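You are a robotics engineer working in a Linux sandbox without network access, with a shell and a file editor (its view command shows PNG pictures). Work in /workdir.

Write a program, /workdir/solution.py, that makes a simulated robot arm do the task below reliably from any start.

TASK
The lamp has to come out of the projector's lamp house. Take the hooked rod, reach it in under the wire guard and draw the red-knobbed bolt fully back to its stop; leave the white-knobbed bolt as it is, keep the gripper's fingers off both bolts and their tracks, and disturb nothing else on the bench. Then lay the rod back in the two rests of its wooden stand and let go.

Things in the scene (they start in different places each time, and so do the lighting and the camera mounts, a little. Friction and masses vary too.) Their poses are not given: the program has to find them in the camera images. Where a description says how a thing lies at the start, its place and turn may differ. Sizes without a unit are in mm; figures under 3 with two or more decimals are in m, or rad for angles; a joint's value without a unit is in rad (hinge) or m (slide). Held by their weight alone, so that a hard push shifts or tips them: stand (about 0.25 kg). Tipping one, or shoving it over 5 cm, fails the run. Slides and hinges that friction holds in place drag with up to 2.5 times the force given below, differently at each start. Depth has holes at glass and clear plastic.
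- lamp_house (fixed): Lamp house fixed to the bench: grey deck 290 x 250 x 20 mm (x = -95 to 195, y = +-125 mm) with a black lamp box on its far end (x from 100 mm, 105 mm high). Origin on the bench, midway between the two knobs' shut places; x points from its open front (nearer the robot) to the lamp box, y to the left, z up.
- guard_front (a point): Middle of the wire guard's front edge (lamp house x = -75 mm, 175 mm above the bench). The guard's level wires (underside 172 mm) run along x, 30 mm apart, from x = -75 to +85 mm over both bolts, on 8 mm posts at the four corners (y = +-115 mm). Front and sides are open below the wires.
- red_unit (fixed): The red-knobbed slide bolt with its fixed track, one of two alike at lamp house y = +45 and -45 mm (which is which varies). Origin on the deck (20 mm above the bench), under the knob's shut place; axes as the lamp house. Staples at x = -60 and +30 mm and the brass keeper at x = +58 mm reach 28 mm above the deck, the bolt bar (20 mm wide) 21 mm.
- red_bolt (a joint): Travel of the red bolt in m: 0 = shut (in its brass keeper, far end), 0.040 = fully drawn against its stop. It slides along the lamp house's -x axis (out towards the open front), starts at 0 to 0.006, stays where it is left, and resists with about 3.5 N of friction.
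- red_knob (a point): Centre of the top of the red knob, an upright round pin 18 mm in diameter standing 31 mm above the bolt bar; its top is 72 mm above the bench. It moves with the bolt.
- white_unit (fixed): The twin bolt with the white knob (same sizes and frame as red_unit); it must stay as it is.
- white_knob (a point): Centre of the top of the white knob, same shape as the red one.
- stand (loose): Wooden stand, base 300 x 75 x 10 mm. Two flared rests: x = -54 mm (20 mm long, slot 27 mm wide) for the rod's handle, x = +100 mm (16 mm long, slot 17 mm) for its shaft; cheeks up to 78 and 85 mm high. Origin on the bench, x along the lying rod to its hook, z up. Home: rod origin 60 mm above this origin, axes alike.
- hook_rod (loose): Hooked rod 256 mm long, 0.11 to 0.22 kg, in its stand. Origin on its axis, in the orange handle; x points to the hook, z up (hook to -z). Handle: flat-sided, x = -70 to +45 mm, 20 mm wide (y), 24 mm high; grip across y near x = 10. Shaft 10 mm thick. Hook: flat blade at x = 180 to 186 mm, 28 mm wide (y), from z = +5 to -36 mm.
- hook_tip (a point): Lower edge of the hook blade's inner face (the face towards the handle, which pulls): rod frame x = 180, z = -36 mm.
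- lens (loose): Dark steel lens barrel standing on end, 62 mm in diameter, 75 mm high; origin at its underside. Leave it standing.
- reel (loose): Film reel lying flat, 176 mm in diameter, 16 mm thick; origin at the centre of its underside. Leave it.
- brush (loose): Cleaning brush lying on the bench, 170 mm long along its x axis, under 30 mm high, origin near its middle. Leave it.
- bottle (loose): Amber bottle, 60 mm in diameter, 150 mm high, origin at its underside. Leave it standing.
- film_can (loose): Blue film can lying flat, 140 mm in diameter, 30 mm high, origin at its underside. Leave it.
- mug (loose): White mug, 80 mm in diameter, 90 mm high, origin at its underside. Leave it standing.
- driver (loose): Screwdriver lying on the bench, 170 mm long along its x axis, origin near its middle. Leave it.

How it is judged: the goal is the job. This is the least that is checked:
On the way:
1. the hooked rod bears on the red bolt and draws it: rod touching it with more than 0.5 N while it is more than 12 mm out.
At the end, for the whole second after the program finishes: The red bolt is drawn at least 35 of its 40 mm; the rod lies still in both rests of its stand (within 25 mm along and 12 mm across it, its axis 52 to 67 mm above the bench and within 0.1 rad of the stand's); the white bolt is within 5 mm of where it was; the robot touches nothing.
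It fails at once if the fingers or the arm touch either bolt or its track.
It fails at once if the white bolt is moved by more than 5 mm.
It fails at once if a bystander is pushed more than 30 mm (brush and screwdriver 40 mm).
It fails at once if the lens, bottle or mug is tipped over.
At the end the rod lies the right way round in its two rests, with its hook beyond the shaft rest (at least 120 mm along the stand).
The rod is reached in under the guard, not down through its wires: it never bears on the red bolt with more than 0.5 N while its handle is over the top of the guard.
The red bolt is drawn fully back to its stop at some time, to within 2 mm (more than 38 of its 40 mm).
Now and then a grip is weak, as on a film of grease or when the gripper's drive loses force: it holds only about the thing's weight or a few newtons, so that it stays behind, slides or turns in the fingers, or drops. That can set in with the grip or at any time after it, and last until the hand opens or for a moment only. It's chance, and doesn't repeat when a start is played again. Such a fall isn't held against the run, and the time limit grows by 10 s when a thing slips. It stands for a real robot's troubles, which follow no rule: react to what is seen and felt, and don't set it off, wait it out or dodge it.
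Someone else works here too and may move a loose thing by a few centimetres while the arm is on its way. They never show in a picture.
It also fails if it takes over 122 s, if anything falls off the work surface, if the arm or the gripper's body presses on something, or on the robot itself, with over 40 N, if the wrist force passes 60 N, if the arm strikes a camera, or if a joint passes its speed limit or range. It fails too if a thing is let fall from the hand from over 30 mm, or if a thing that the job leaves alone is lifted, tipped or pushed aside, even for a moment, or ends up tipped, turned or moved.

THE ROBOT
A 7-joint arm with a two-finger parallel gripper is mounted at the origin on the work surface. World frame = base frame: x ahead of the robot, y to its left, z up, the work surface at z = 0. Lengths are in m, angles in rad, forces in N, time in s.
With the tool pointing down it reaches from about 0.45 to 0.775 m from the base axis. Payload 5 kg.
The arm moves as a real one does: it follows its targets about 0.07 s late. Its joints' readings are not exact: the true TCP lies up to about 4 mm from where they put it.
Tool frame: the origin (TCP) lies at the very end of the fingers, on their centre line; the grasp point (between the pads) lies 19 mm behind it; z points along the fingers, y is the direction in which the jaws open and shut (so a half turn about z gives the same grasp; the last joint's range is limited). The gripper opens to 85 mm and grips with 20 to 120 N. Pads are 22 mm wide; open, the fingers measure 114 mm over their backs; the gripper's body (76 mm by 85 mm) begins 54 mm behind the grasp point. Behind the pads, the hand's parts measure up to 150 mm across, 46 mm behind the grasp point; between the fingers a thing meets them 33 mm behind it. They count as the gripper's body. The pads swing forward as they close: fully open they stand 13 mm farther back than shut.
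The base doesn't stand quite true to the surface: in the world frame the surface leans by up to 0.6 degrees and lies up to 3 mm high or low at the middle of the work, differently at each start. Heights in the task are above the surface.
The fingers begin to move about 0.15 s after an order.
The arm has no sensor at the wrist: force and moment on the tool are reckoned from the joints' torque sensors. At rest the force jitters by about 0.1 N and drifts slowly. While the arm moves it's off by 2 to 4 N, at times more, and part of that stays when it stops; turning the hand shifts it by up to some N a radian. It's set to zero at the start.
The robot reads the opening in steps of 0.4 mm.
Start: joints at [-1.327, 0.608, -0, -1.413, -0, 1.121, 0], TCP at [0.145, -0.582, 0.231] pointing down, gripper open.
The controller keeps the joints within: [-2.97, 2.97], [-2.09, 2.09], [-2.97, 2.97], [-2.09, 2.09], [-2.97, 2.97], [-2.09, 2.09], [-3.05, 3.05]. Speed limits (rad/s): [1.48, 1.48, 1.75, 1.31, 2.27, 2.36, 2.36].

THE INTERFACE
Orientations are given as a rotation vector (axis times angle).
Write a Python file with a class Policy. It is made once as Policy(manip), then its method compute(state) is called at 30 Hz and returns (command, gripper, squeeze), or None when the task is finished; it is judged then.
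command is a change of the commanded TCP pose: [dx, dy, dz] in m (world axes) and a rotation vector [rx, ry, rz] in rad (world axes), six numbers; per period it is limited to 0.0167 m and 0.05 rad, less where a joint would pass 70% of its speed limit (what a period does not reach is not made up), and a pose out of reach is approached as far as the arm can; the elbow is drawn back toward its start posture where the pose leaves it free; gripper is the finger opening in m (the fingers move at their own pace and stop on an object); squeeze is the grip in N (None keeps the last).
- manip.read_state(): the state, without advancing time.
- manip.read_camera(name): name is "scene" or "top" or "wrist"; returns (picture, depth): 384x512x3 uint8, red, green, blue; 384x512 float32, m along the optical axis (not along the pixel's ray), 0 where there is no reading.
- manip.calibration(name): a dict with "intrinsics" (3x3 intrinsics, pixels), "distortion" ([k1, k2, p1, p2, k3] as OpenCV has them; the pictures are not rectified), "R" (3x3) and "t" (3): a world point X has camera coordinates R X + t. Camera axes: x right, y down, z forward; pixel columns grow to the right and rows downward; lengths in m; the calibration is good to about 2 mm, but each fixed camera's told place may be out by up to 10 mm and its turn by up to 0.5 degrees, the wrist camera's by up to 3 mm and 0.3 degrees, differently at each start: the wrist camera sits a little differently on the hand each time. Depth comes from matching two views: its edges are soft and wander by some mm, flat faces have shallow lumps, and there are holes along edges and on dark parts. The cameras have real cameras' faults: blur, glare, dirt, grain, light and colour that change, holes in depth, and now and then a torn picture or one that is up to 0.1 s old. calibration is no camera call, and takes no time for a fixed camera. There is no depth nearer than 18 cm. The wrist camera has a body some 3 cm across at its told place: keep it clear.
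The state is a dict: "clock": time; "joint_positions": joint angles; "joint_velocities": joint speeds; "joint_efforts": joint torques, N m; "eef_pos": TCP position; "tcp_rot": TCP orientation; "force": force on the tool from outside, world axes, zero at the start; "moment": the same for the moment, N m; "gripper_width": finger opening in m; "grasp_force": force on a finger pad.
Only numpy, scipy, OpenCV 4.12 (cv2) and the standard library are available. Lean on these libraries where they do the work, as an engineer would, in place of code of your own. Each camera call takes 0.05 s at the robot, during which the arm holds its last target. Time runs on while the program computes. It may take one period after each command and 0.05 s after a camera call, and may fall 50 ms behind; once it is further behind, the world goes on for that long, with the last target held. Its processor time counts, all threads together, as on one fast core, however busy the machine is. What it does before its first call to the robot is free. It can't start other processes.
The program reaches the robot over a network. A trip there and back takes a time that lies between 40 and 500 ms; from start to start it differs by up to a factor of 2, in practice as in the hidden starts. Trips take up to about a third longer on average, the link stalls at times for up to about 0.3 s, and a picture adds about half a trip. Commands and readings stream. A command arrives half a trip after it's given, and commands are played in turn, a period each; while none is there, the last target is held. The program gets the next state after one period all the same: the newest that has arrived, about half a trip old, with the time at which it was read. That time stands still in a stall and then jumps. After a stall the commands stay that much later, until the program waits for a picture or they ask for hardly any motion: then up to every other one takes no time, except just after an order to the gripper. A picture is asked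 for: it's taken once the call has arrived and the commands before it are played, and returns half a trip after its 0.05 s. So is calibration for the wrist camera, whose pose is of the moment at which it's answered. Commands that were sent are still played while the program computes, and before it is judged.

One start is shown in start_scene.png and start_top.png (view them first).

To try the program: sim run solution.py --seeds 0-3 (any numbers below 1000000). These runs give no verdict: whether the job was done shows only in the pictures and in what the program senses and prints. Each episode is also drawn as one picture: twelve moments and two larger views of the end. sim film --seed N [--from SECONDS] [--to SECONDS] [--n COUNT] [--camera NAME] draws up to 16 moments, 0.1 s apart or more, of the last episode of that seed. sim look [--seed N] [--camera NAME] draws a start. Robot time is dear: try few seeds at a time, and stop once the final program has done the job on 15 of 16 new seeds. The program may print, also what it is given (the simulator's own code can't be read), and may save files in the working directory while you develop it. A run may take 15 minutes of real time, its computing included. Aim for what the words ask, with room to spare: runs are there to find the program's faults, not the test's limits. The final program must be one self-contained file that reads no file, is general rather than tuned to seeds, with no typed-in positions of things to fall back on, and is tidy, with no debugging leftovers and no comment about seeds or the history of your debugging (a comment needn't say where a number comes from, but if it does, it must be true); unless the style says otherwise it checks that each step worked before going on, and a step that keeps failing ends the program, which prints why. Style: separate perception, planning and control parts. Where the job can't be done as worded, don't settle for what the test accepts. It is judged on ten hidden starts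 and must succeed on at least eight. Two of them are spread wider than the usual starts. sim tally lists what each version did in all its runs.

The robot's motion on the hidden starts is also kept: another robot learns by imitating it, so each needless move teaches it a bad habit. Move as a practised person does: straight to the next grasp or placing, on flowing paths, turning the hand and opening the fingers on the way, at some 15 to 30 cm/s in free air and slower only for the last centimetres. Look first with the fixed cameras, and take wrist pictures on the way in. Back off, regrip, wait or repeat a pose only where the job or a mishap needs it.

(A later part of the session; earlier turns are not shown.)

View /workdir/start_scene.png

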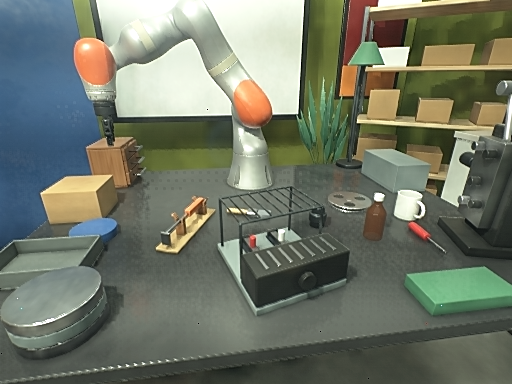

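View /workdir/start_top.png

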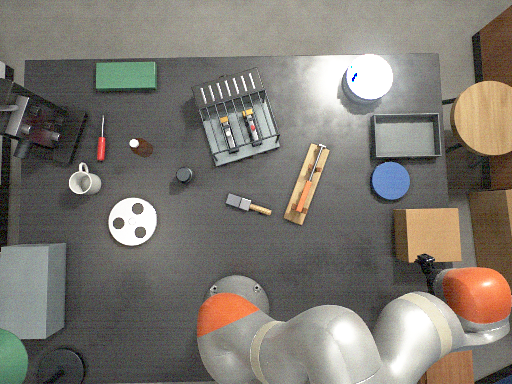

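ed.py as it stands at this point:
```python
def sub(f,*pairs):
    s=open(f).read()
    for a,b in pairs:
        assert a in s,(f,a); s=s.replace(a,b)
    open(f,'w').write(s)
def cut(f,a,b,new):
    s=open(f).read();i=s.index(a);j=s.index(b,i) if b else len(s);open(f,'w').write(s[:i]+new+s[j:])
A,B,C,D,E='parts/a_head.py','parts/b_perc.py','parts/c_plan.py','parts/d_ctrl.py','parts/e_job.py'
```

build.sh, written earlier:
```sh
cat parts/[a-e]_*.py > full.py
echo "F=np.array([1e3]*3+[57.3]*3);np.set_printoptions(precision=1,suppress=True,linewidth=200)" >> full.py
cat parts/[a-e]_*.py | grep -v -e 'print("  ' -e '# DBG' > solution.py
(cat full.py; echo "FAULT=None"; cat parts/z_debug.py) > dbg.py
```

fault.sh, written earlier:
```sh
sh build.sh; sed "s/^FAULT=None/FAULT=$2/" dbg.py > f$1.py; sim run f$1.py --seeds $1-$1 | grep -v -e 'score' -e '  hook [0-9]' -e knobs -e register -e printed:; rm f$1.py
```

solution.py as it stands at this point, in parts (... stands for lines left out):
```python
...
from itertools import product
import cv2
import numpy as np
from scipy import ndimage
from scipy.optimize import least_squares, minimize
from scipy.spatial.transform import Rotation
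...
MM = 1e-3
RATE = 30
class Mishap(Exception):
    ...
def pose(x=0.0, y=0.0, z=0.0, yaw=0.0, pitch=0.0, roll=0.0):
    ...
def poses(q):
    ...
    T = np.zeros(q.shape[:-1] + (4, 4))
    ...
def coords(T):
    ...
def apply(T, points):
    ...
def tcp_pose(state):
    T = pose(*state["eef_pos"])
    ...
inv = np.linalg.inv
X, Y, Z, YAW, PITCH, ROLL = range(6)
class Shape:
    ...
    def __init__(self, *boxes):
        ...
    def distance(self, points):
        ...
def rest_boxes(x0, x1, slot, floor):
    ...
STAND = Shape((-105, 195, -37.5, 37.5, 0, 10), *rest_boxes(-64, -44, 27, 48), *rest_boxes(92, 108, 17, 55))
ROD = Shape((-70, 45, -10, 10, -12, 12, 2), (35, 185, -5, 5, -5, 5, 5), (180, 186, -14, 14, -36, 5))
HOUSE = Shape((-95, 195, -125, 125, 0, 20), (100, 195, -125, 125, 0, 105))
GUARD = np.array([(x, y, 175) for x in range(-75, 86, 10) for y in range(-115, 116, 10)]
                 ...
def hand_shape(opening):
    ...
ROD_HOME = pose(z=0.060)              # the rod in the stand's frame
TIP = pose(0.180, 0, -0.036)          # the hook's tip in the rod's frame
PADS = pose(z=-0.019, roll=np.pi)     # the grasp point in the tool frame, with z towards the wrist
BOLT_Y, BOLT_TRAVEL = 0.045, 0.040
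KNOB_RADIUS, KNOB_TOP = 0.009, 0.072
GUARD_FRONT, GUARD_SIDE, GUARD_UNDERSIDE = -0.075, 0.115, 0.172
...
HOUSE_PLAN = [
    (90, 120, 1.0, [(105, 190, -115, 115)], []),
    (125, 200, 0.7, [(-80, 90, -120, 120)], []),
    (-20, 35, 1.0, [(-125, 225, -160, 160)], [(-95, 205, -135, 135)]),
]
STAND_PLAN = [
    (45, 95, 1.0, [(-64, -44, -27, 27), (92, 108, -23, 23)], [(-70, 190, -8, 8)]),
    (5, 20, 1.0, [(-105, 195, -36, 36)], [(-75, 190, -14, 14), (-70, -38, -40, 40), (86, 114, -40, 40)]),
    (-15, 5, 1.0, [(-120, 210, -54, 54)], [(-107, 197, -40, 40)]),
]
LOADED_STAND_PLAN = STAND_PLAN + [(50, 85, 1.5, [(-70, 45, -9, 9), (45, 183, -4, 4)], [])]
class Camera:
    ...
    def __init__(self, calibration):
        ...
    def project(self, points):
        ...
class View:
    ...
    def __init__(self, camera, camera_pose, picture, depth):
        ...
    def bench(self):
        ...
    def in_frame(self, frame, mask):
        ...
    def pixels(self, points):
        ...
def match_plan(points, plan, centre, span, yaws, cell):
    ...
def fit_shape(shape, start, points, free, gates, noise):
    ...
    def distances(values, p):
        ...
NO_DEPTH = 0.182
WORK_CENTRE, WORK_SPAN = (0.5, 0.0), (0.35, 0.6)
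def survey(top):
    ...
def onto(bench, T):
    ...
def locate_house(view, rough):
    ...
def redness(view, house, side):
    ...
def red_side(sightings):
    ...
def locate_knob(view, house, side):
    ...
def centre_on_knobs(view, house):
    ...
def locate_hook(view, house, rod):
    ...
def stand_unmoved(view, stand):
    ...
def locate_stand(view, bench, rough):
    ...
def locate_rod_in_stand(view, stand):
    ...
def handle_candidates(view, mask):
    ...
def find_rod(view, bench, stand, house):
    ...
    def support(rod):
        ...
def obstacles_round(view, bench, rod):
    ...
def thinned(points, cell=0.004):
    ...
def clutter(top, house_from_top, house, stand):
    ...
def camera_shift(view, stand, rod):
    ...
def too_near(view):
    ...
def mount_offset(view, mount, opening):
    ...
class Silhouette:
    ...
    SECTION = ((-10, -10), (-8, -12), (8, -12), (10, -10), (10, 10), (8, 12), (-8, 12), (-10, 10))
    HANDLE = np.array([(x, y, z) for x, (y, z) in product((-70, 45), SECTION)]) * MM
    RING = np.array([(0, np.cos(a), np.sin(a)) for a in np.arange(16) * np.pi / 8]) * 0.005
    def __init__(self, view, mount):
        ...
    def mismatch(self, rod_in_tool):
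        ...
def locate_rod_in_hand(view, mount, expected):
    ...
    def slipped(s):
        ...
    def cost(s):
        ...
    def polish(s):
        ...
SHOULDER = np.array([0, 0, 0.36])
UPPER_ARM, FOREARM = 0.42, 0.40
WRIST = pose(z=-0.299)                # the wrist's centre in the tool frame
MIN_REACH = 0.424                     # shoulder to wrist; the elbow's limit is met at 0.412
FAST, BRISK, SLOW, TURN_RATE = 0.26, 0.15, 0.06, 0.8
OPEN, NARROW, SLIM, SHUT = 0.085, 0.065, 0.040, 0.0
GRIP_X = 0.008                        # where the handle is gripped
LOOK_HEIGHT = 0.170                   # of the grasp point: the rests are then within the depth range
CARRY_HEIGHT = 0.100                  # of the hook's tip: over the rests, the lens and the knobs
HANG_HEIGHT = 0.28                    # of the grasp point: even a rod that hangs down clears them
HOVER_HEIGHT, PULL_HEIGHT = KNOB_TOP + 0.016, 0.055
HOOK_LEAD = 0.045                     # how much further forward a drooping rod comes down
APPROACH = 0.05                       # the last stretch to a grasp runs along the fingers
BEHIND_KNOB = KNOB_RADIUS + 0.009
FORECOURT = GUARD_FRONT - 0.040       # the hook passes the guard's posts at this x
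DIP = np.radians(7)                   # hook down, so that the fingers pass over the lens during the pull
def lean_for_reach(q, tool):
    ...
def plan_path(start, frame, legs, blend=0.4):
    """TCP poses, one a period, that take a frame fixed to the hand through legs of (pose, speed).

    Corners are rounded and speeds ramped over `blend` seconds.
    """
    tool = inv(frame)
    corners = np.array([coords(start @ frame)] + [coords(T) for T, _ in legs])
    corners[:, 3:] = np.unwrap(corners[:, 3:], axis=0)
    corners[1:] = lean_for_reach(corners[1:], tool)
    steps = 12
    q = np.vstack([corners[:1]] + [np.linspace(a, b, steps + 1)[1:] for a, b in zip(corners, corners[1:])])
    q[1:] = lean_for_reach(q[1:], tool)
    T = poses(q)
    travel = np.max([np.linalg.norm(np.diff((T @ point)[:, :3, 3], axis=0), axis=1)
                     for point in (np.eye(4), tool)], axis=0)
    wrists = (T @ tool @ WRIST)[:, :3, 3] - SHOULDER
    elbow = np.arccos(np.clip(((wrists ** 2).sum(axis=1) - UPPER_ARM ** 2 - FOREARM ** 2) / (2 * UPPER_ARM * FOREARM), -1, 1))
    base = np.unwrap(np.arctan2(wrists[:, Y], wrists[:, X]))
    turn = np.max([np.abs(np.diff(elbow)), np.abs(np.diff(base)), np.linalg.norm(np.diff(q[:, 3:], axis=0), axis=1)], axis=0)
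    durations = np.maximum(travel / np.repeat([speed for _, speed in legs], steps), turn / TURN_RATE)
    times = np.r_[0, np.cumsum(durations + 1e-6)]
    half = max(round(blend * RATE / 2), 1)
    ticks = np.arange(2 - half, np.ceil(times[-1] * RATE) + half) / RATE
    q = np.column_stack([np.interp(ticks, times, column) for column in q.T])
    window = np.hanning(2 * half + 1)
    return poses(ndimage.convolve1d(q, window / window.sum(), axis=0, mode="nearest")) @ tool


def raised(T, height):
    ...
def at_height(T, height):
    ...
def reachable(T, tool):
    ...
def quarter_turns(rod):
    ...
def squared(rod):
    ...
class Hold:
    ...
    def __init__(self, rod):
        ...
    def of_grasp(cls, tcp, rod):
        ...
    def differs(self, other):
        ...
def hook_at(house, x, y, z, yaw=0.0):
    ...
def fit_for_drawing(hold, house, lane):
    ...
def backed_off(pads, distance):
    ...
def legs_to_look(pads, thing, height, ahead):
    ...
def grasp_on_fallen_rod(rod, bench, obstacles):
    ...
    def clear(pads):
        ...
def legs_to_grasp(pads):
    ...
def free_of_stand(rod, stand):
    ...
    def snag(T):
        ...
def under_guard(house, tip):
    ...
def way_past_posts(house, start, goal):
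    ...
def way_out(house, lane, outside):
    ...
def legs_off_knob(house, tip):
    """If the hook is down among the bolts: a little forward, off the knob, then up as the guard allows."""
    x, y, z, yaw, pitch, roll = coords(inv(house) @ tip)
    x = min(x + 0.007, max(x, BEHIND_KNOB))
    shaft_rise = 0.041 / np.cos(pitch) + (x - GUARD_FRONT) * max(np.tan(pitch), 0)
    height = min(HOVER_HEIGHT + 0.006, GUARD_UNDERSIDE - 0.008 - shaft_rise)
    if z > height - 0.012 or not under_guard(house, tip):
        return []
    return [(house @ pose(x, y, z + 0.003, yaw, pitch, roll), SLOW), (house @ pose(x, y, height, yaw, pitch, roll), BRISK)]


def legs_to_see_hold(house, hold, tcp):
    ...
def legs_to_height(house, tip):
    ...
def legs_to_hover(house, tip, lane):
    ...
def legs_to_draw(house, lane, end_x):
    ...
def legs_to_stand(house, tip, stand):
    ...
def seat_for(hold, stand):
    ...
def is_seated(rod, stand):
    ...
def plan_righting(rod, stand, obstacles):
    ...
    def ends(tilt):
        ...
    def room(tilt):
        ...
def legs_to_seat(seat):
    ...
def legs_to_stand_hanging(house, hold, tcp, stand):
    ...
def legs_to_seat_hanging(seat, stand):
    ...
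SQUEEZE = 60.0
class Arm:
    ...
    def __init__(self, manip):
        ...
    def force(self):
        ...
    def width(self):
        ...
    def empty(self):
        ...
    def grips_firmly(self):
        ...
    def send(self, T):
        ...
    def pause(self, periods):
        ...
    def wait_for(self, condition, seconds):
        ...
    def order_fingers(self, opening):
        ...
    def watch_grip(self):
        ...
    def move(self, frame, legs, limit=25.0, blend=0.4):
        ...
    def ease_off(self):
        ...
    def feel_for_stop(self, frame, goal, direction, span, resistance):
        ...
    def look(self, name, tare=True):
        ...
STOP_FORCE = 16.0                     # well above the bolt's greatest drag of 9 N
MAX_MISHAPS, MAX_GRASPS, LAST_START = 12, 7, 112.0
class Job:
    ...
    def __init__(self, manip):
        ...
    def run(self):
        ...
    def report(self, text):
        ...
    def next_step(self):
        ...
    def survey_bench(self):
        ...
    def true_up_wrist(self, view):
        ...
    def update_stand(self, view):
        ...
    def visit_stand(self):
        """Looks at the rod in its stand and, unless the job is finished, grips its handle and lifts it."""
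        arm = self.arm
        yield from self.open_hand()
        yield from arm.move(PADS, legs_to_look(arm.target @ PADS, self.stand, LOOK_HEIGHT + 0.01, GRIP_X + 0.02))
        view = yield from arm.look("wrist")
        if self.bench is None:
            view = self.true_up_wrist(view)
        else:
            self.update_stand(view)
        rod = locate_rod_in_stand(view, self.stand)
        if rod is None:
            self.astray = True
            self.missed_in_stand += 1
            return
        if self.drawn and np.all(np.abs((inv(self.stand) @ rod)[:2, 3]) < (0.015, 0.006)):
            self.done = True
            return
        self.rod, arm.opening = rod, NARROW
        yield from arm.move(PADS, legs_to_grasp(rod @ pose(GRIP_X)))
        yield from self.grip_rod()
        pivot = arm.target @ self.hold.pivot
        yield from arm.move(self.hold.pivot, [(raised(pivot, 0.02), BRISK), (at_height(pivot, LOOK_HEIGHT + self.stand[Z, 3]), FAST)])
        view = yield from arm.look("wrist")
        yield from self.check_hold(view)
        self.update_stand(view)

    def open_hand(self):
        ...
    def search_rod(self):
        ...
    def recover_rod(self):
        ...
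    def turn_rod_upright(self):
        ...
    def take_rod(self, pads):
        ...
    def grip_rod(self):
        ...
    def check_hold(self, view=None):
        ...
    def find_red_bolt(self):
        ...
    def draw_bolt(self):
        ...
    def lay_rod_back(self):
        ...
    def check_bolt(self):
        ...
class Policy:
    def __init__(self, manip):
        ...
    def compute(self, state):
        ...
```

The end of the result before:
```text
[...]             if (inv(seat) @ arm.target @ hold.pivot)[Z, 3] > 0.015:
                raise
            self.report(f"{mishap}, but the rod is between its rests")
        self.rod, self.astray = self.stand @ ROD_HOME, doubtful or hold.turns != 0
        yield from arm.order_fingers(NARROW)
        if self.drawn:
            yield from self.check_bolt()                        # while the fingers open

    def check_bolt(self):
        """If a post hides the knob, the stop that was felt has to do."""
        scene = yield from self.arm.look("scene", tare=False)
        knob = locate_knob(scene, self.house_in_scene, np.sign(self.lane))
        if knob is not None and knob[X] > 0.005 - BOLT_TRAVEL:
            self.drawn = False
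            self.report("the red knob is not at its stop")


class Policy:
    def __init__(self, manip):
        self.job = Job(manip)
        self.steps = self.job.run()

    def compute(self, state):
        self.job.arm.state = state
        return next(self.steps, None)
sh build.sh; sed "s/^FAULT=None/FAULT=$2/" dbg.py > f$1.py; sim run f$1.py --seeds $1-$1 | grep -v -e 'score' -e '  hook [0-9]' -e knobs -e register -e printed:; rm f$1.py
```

```bash
cd /workdir && sh fault.sh 25 "('z<60 and x<0 and abs(y)<60',.0199,900)" 2>&1 | tail -40
```

```bash
cd /workdir && awk 'length>120{print FILENAME": "FNR": "length}' solution.py; python3 -m pyflakes solution.py 2>&1 | head; sim run solution.py --seeds 100-103
```

```text
seed 25: ran (43.43 s, 1.39 s of it while the program computed)
  peaks (forces smoothed over 0.04 s; joint_speed as a share of its limit): {'wrist_N': 21.16, 'joint_speed': 0.61}
    data/run_889526024.pkl
      stand [ 481.  -217.4    4.2  -22.3    0.    -0. ]
      rod 5261 5269 [-1.2  0.4 59.6 -0.2  0.   0. ]
      grip 0.019062000000000003 58.3531790971756 6.2417
      in hand [-1.   0.4  0.  -0.2] 0.045 0.053
      house [605.1 -27.1   4.1  11.8   0.    0. ] from top [ 8.4 16.9 12.7 -9.1 -0.7  0.1] -0.045
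      gap 34 126
      gap 27 93
      hook error [-0.  -0.4 -3. ] [-156.3  -45.   145.7    0.     7.     0. ] 10.975
    FAULT ('z<60 and x<0 and abs(y)<60', 0.0199, 900) 11.65
     12.3 s: the grip faltered
      in hand [ 0.1 -3.7  6.1  0.3] 0.046 0.285
     13.7 s: the rod has shifted in the fingers
      hold 0.007541104772377495 0.0036816175655743012 0.10703543175560193
      in hand [ 1.1 -3.7 14.3  0.7] 0.053 0.445
     17.2 s: the rod has shifted in the fingers
      hold 0.005253351113089671 0.00680318797922745 0.3566265112184972
      stand moved [0.5 2.2 0.  0.1 0.  0. ]
      rolls [2295.7 1993.1 2124.4 2011. ] 2994 51 51
      found [ 481.8 -213.9   64.   -21.6    0.1   -0.2] [-159.1 -157.5   59.8  -33.5    0.1   -0.2] [-1.1  1.4 59.8  0.6  0.1 -0.2]
      stand moved [-0.3 -1.8  0.  -0.2  0.   0. ]
      rod 5219 5226 [-0.4  3.6 59.5 -0.   0.   0. ]
      grip 0.019062000000000003 58.721115589141846 28.375
      in hand [-1.9 -1.3 -0.2  0.2] 0.043 0.054
      gap 34 126
      gap 27 93
      hook error [ 0.  -0.5 -0.2] [-156.3  -45.   145.7    0.     7.     0. ] 32.725
      stop 16.0 -1.3 35.5667
      in hand [-1.3  0.4 -0.2 -0.2] 0.043 0.054
      knob [-39.3 -45.3]
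      stand moved [ 0.1  1.9  0.  -0.1  0.   0. ]
      rod 5264 5273 [-0.4 -0.2 59.3 -0.2  0.   0. ]
     41.8 s: the red bolt is drawn and the rod is back in its stand
    q4 -2.051
seed 25 drawn, picture: /workdir/pics/film_50_25.png
1 run
```

```text
solution.py: 569: 126
solution.py: 571: 125
solution.py: 744: 123
solution.py: 1071: 134
seed 100: ran (20.95 s, 0.7 s of it while the program computed)
  peaks (forces smoothed over 0.04 s; joint_speed as a share of its limit): {'wrist_N': 20.63, 'joint_speed': 0.44}
  printed:
     19.5 s: the red bolt is drawn and the rod is back in its stand
seed 101: ran (20.34 s, 0.72 s of it while the program computed)
  peaks (forces smoothed over 0.04 s; joint_speed as a share of its limit): {'wrist_N': 22.8, 'joint_speed': 0.55}
  printed:
     18.9 s: the red bolt is drawn and the rod is back in its stand
seed 102: ran (22.72 s, 0.7 s of it while the program computed)
  peaks (forces smoothed over 0.04 s; joint_speed as a share of its limit): {'wrist_N': 20.85, 'joint_speed': 0.52}
  printed:
      8.4 s: the grip faltered
      9.1 s: the rod has shifted in the fingers
     21.2 s: the red bolt is drawn and the rod is back in its stand
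seed 103: ran (24.07 s, 0.76 s of it while the program computed)
  peaks (forces smoothed over 0.04 s; joint_speed as a share of its limit): {'wrist_N': 18.27, 'joint_speed': 0.36}
  printed:
     22.6 s: the red bolt is drawn and the rod is back in its stand
seed 100 drawn, picture: /workdir/pics/film_54_100.png
seed 101 drawn, picture: /workdir/pics/film_54_101.png
seed 102 drawn, picture: /workdir/pics/film_54_102.png
seed 103 drawn, picture: /workdir/pics/film_54_103.png
4 run
```

```bash
cd /workdir && cp solution.py /tmp/before.py && python3 - <<'E'
from ed import *
sub(C,("""    elbow = np.arccos(np.clip(((wrists ** 2).sum(axis=1) - UPPER_ARM ** 2 - FOREARM ** 2) / (2 * UPPER_ARM * FOREARM), -1, 1))
""","""    elbow = np.arccos(np.clip(((wrists ** 2).sum(axis=1) - UPPER_ARM ** 2 - FOREARM ** 2)
                              / (2 * UPPER_ARM * FOREARM), -1, 1))
"""),("""np.abs(np.diff(base)), np.linalg.norm(np.diff(q[:, 3:], axis=0), axis=1)], axis=0)""",
"""np.abs(np.diff(base)),
                   np.linalg.norm(np.diff(q[:, 3:], axis=0), axis=1)], axis=0)"""),
("""SLOW), (house @ pose(x, y, height, yaw, pitch, roll), BRISK)]""","""SLOW),
            (house @ pose(x, y, height, yaw, pitch, roll), BRISK)]"""))
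sub(E,("""[(raised(pivot, 0.02), BRISK), (at_height(pivot, LOOK""","""[(raised(pivot, 0.02), BRISK),
                                              (at_height(pivot, LOOK"""))
E
sh build.sh; python3 -c "
import ast;print('same program:',ast.dump(ast.parse(open('/tmp/before.py').read()))==ast.dump(ast.parse(open('solution.py').read())))"; awk 'length>120' solution.py; sim run solution.py --seeds 104-109
```

View /workdir/pics/film_54_102.png

```text
same program: True
seed 104: ran (21.69 s, 0.67 s of it while the program computed)
  peaks (forces smoothed over 0.04 s; joint_speed as a share of its limit): {'wrist_N': 20.74, 'joint_speed': 0.56}
  printed:
     20.2 s: the red bolt is drawn and the rod is back in its stand
seed 105: ran (37.89 s, 1.49 s of it while the program computed)
  peaks (forces smoothed over 0.04 s; joint_speed as a share of its limit): {'wrist_N': 20.19, 'joint_speed': 0.6}
  printed:
      7.8 s: the fingers are empty
     26.0 s: the rod has shifted in the fingers
     36.2 s: the red bolt is drawn and the rod is back in its stand
seed 106: ran (20.85 s, 0.71 s of it while the program computed)
  peaks (forces smoothed over 0.04 s; joint_speed as a share of its limit): {'wrist_N': 21.33, 'joint_speed': 0.55}
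  printed:
     19.4 s: the red bolt is drawn and the rod is back in its stand
seed 107: ran (25.05 s, 0.94 s of it while the program computed)
  peaks (forces smoothed over 0.04 s; joint_speed as a share of its limit): {'wrist_N': 21.49, 'joint_speed': 0.6}
  printed:
      6.4 s: the rod has left the fingers
      6.4 s: the fingers are empty
     23.6 s: the red bolt is drawn and the rod is back in its stand
seed 108: ran (21.5 s, 0.72 s of it while the program computed)
  peaks (forces smoothed over 0.04 s; joint_speed as a share of its limit): {'wrist_N': 21.94, 'joint_speed': 0.51}
  printed:
      6.9 s: the rod has shifted in the fingers
     20.0 s: the red bolt is drawn and the rod is back in its stand
seed 109: ran (23.12 s, 0.78 s of it while the program computed)
  peaks (forces smoothed over 0.04 s; joint_speed as a share of its limit): {'wrist_N': 18.99, 'joint_speed': 0.4}
  printed:
     21.6 s: the red bolt is drawn and the rod is back in its stand
seed 104 drawn, picture: /workdir/pics/film_60_104.png
seed 105 drawn, picture: /workdir/pics/film_60_105.png
seed 106 drawn, picture: /workdir/pics/film_60_106.png
seed 107 drawn, picture: /workdir/pics/film_60_107.png
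seed 108 drawn, picture: /workdir/pics/film_60_108.png
seed 109 drawn, picture: /workdir/pics/film_60_109.png
6 run
```

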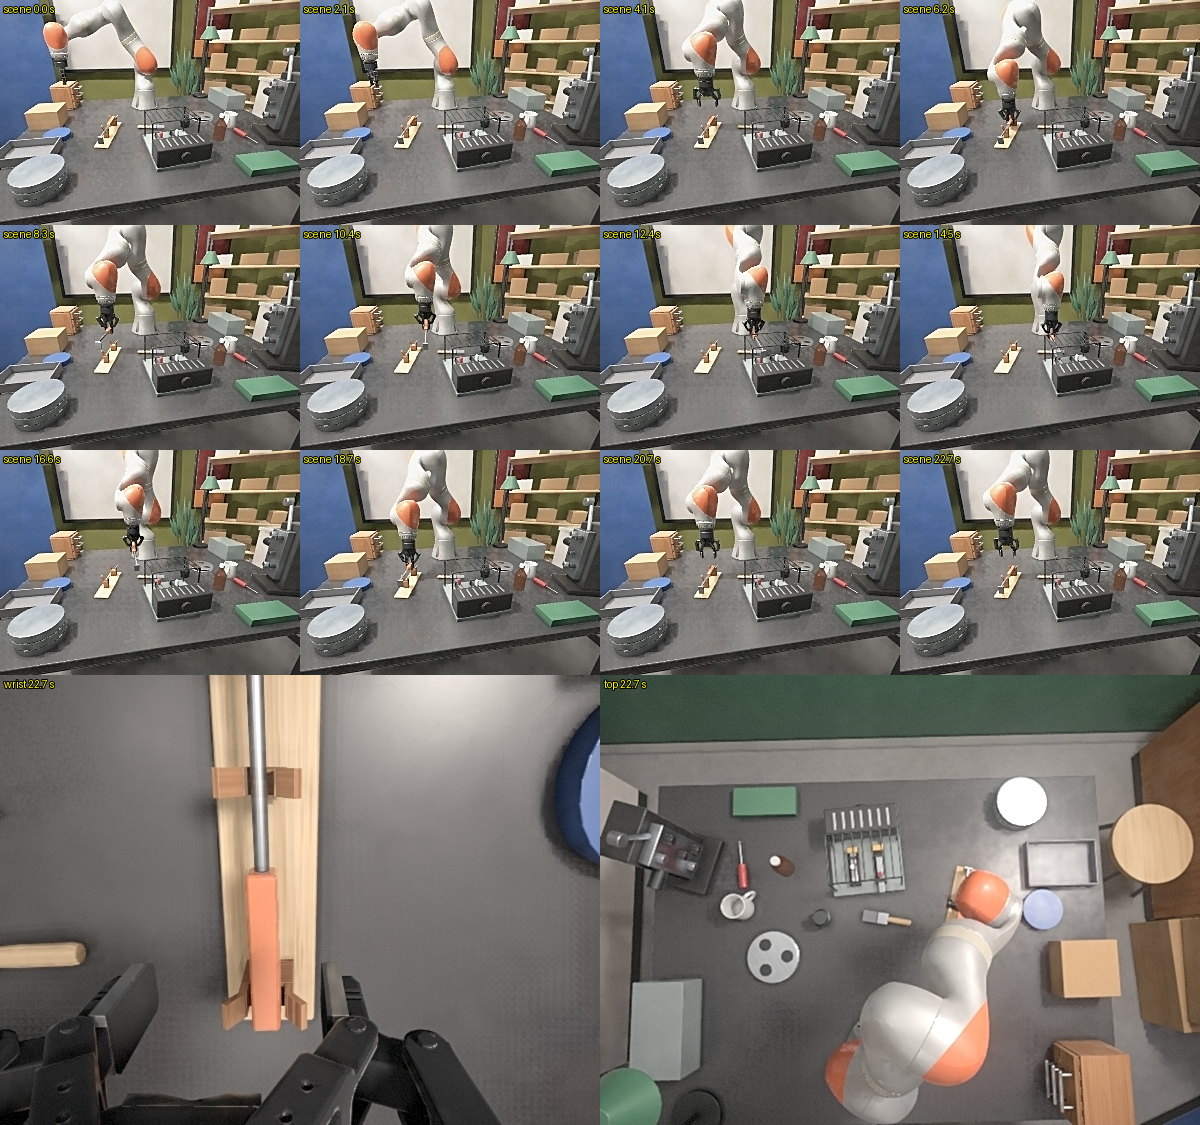

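View /workdir/pics/film_60_105.png

View /workdir/pics/film_60_107.png

```bash
cd /workdir && sim run solution.py --seeds 110-115; sim tally | tail -30
```

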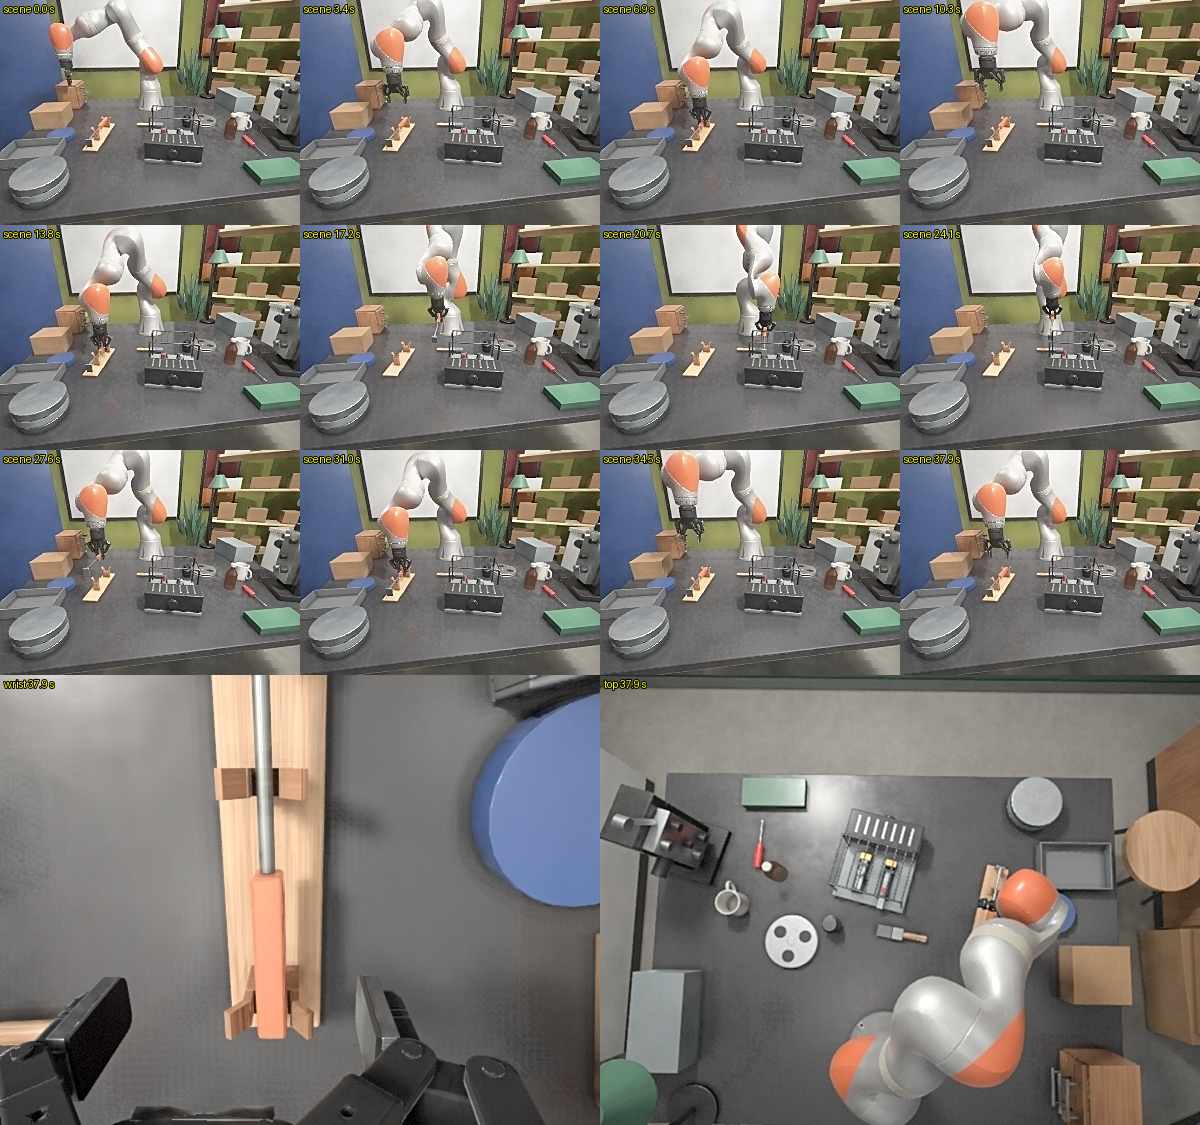

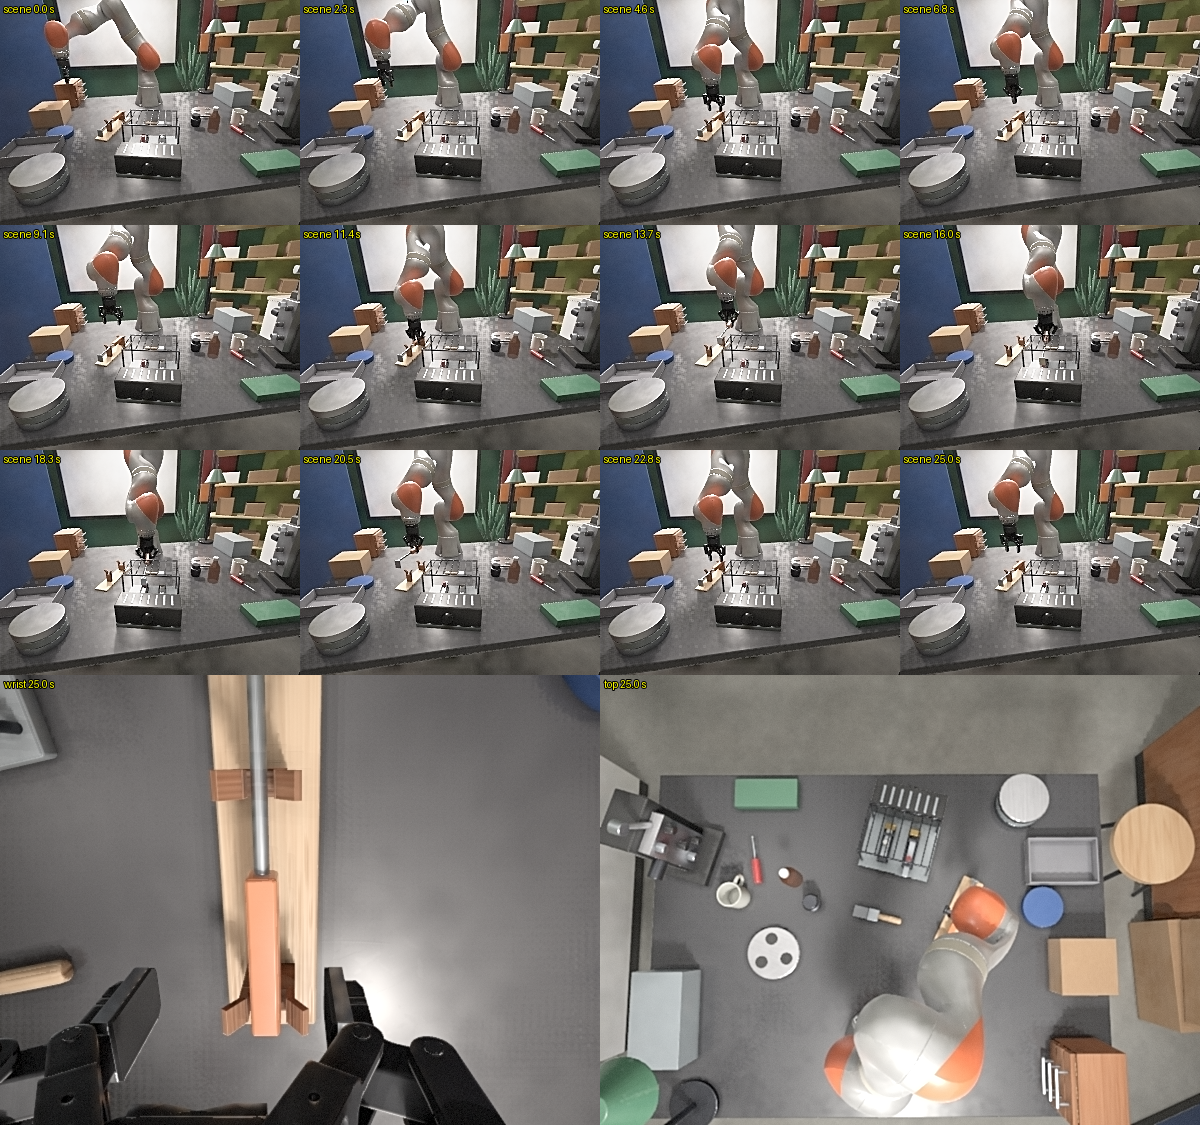

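```text
seed 110: ran (23.63 s, 0.64 s of it while the program computed)
  peaks (forces smoothed over 0.04 s; joint_speed as a share of its limit): {'wrist_N': 20.1, 'joint_speed': 0.54}
  printed:
     22.1 s: the red bolt is drawn and the rod is back in its stand
seed 111: ran (23.73 s, 0.67 s of it while the program computed)
  peaks (forces smoothed over 0.04 s; joint_speed as a share of its limit): {'wrist_N': 21.04, 'joint_speed': 0.52}
  printed:
     22.2 s: the red bolt is drawn and the rod is back in its stand
seed 112: ran (23.89 s, 0.69 s of it while the program computed)
  peaks (forces smoothed over 0.04 s; joint_speed as a share of its limit): {'wrist_N': 24.38, 'joint_speed': 0.55}
  printed:
     19.8 s: the grip faltered, but the rod is between its rests
     22.4 s: the red bolt is drawn and the rod is back in its stand
seed 113: ran (22.1 s, 0.71 s of it while the program computed)
  peaks (forces smoothed over 0.04 s; joint_speed as a share of its limit): {'wrist_N': 18.88, 'joint_speed': 0.34}
  printed:
     20.6 s: the red bolt is drawn and the rod is back in its stand
seed 114: ran (22.31 s, 0.7 s of it while the program computed)
  peaks (forces smoothed over 0.04 s; joint_speed as a share of its limit): {'wrist_N': 19.78, 'joint_speed': 0.52}
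  printed:
     20.7 s: the red bolt is drawn and the rod is back in its stand
seed 115: ran (19.57 s, 0.71 s of it while the program computed)
  peaks (forces smoothed over 0.04 s; joint_speed as a share of its limit): {'wrist_N': 24.87, 'joint_speed': 0.36}
  printed:
     18.1 s: the red bolt is drawn and the rod is back in its stand
seed 110 drawn, picture: /workdir/pics/film_66_110.png
seed 111 drawn, picture: /workdir/pics/film_66_111.png
seed 112 drawn, picture: /workdir/pics/film_66_112.png
seed 113 drawn, picture: /workdir/pics/film_66_113.png
seed 114 drawn, picture: /workdir/pics/film_66_114.png
seed 115 drawn, picture: /workdir/pics/film_66_115.png
6 run
versions 1-20: 40 runs
version 21, f27.py: 1 runs, on seeds 27; peak wrist force 0 N, highest fall 0 mm, largest shift of a thing to be left alone 0 mm
version 22, f28.py: 1 runs, on seeds 28; peak wrist force 0 N, highest fall 0 mm, largest shift of a thing to be left alone 0 mm
version 23, f25.py: 1 runs, on seeds 25; peak wrist force 61 N, highest fall 0 mm, largest shift of a thing to be left alone 0 mm
version 24, f27.py: 1 runs, on seeds 27; peak wrist force 22 N, highest fall 81 mm, largest shift of a thing to be left alone 167 mm
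version 25, f28.py: 1 runs, on seeds 28; peak wrist force 12 N, highest fall 53 mm, largest shift of a thing to be left alone 10 mm
version 26, f25.py: 1 runs, on seeds 25; peak wrist force 22 N, highest fall 0 mm, largest shift of a thing to be left alone 0 mm
version 27, f28.py: 1 runs, on seeds 28; peak wrist force 23 N, highest fall 59 mm, largest shift of a thing to be left alone 0 mm
version 28, f29.py: 1 runs, on seeds 29; peak wrist force 60 N, highest fall 0 mm, largest shift of a thing to be left alone 0 mm
version 29, f30.py: 1 runs, on seeds 30; peak wrist force 20 N, highest fall 0 mm, largest shift of a thing to be left alone 0 mm
version 30, f25.py: 1 runs, on seeds 25; peak wrist force 21 N, highest fall 0 mm, largest shift of a thing to be left alone 0 mm
version 31, solution.py: 4 runs, on seeds 100-103; peak wrist force 23 N, highest fall 0 mm, largest shift of a thing to be left alone 0 mm
version 32, solution.py as it stands: 12 runs, on seeds 104-115; peak wrist force 25 N, highest fall 1 mm, largest shift of a thing to be left alone 0 mm
```

```bash
cd /workdir && python3 - <<'E'
import cv2,glob,numpy as np
t=[]
for s in range(100,116):
    im=cv2.imread(sorted(glob.glob(f'pics/film_*_{s}.png'))[-1])
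    top=cv2.resize(im[760:950,790:1000],None,fx=1.55,fy=1.55,interpolation=cv2.INTER_CUBIC)
    w=im[675:1075,180:360]; w=cv2.resize(w,(int(180*top.shape[0]/400),top.shape[0]))
    c=np.hstack([top,w]); cv2.putText(c,str(s),(4,20),0,.7,(0,255,255),2); t.append(c)
cv2.imwrite('pics/ends.png',np.vstack([np.hstack(t[i:i+4]) for i in range(0,16,4)]))
E
ls -t pics/film_*_27.png; cp "$(ls -t pics/film_*_27.png | head -1)" pics/last27.png
```

View /workdir/pics/ends.png

View /workdir/pics/last27.png

```text
pics/film_44_27.png
```

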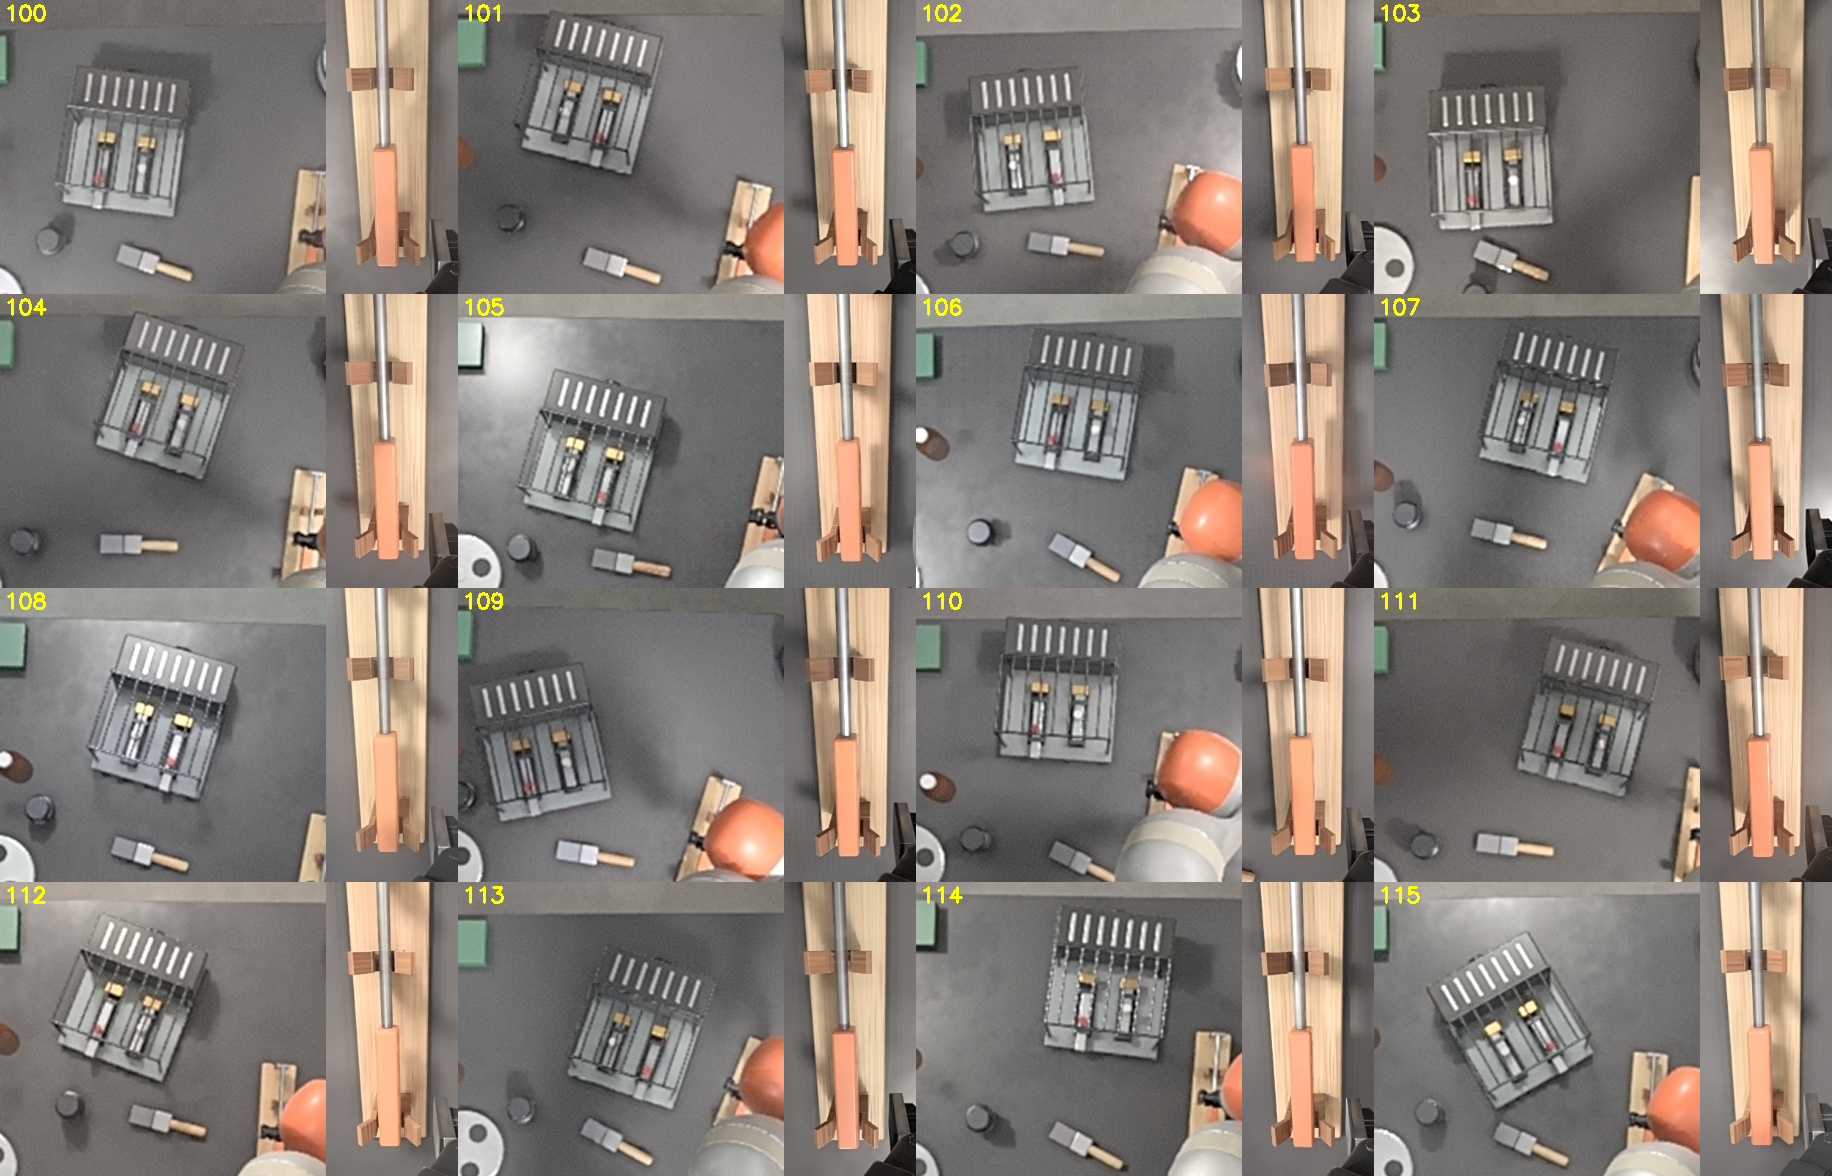

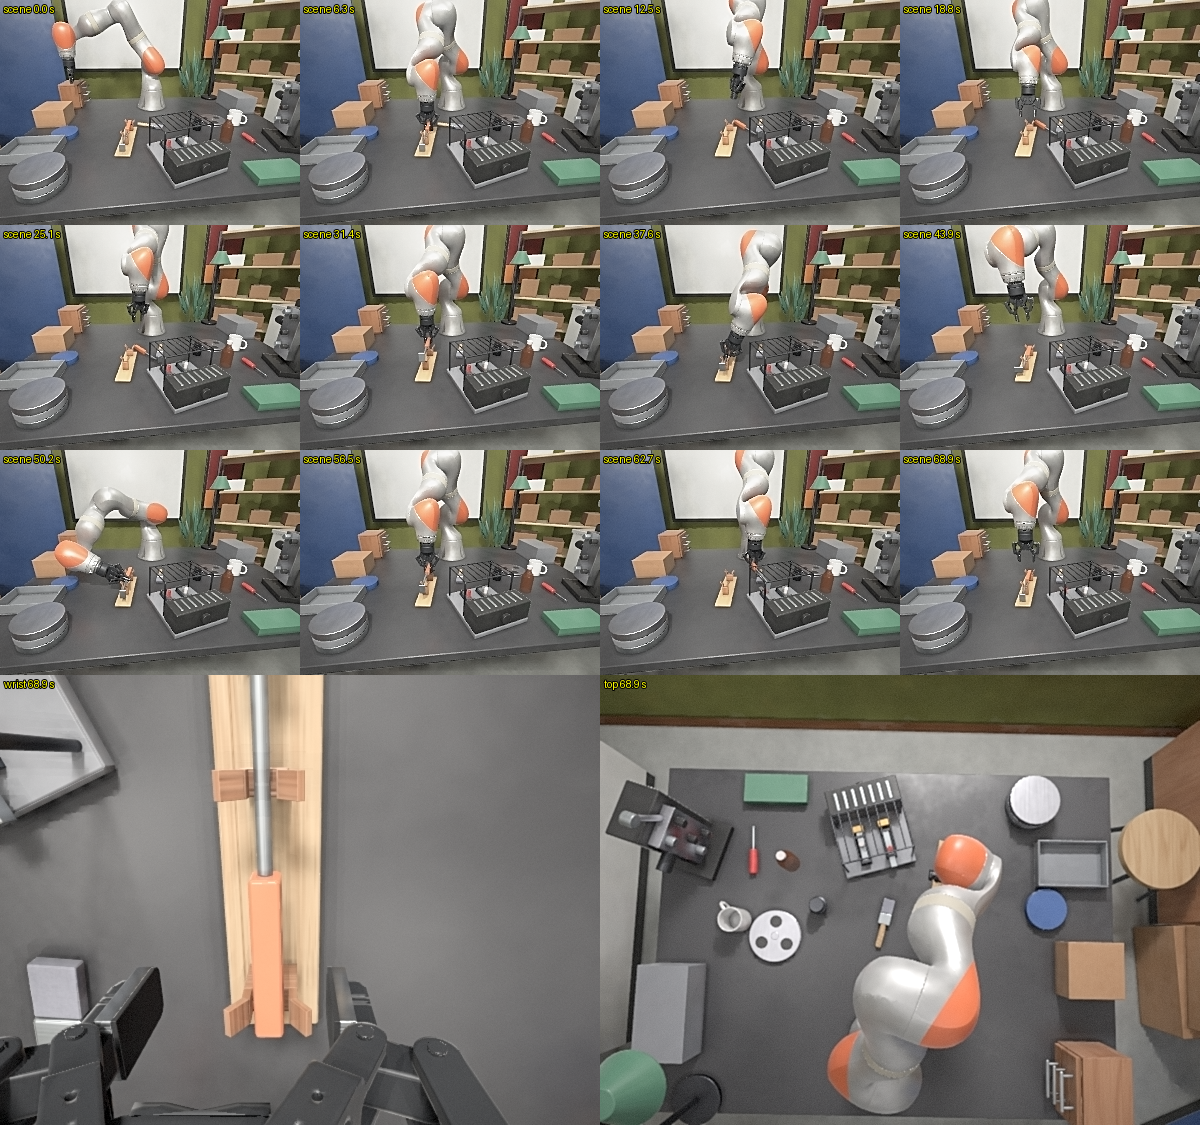

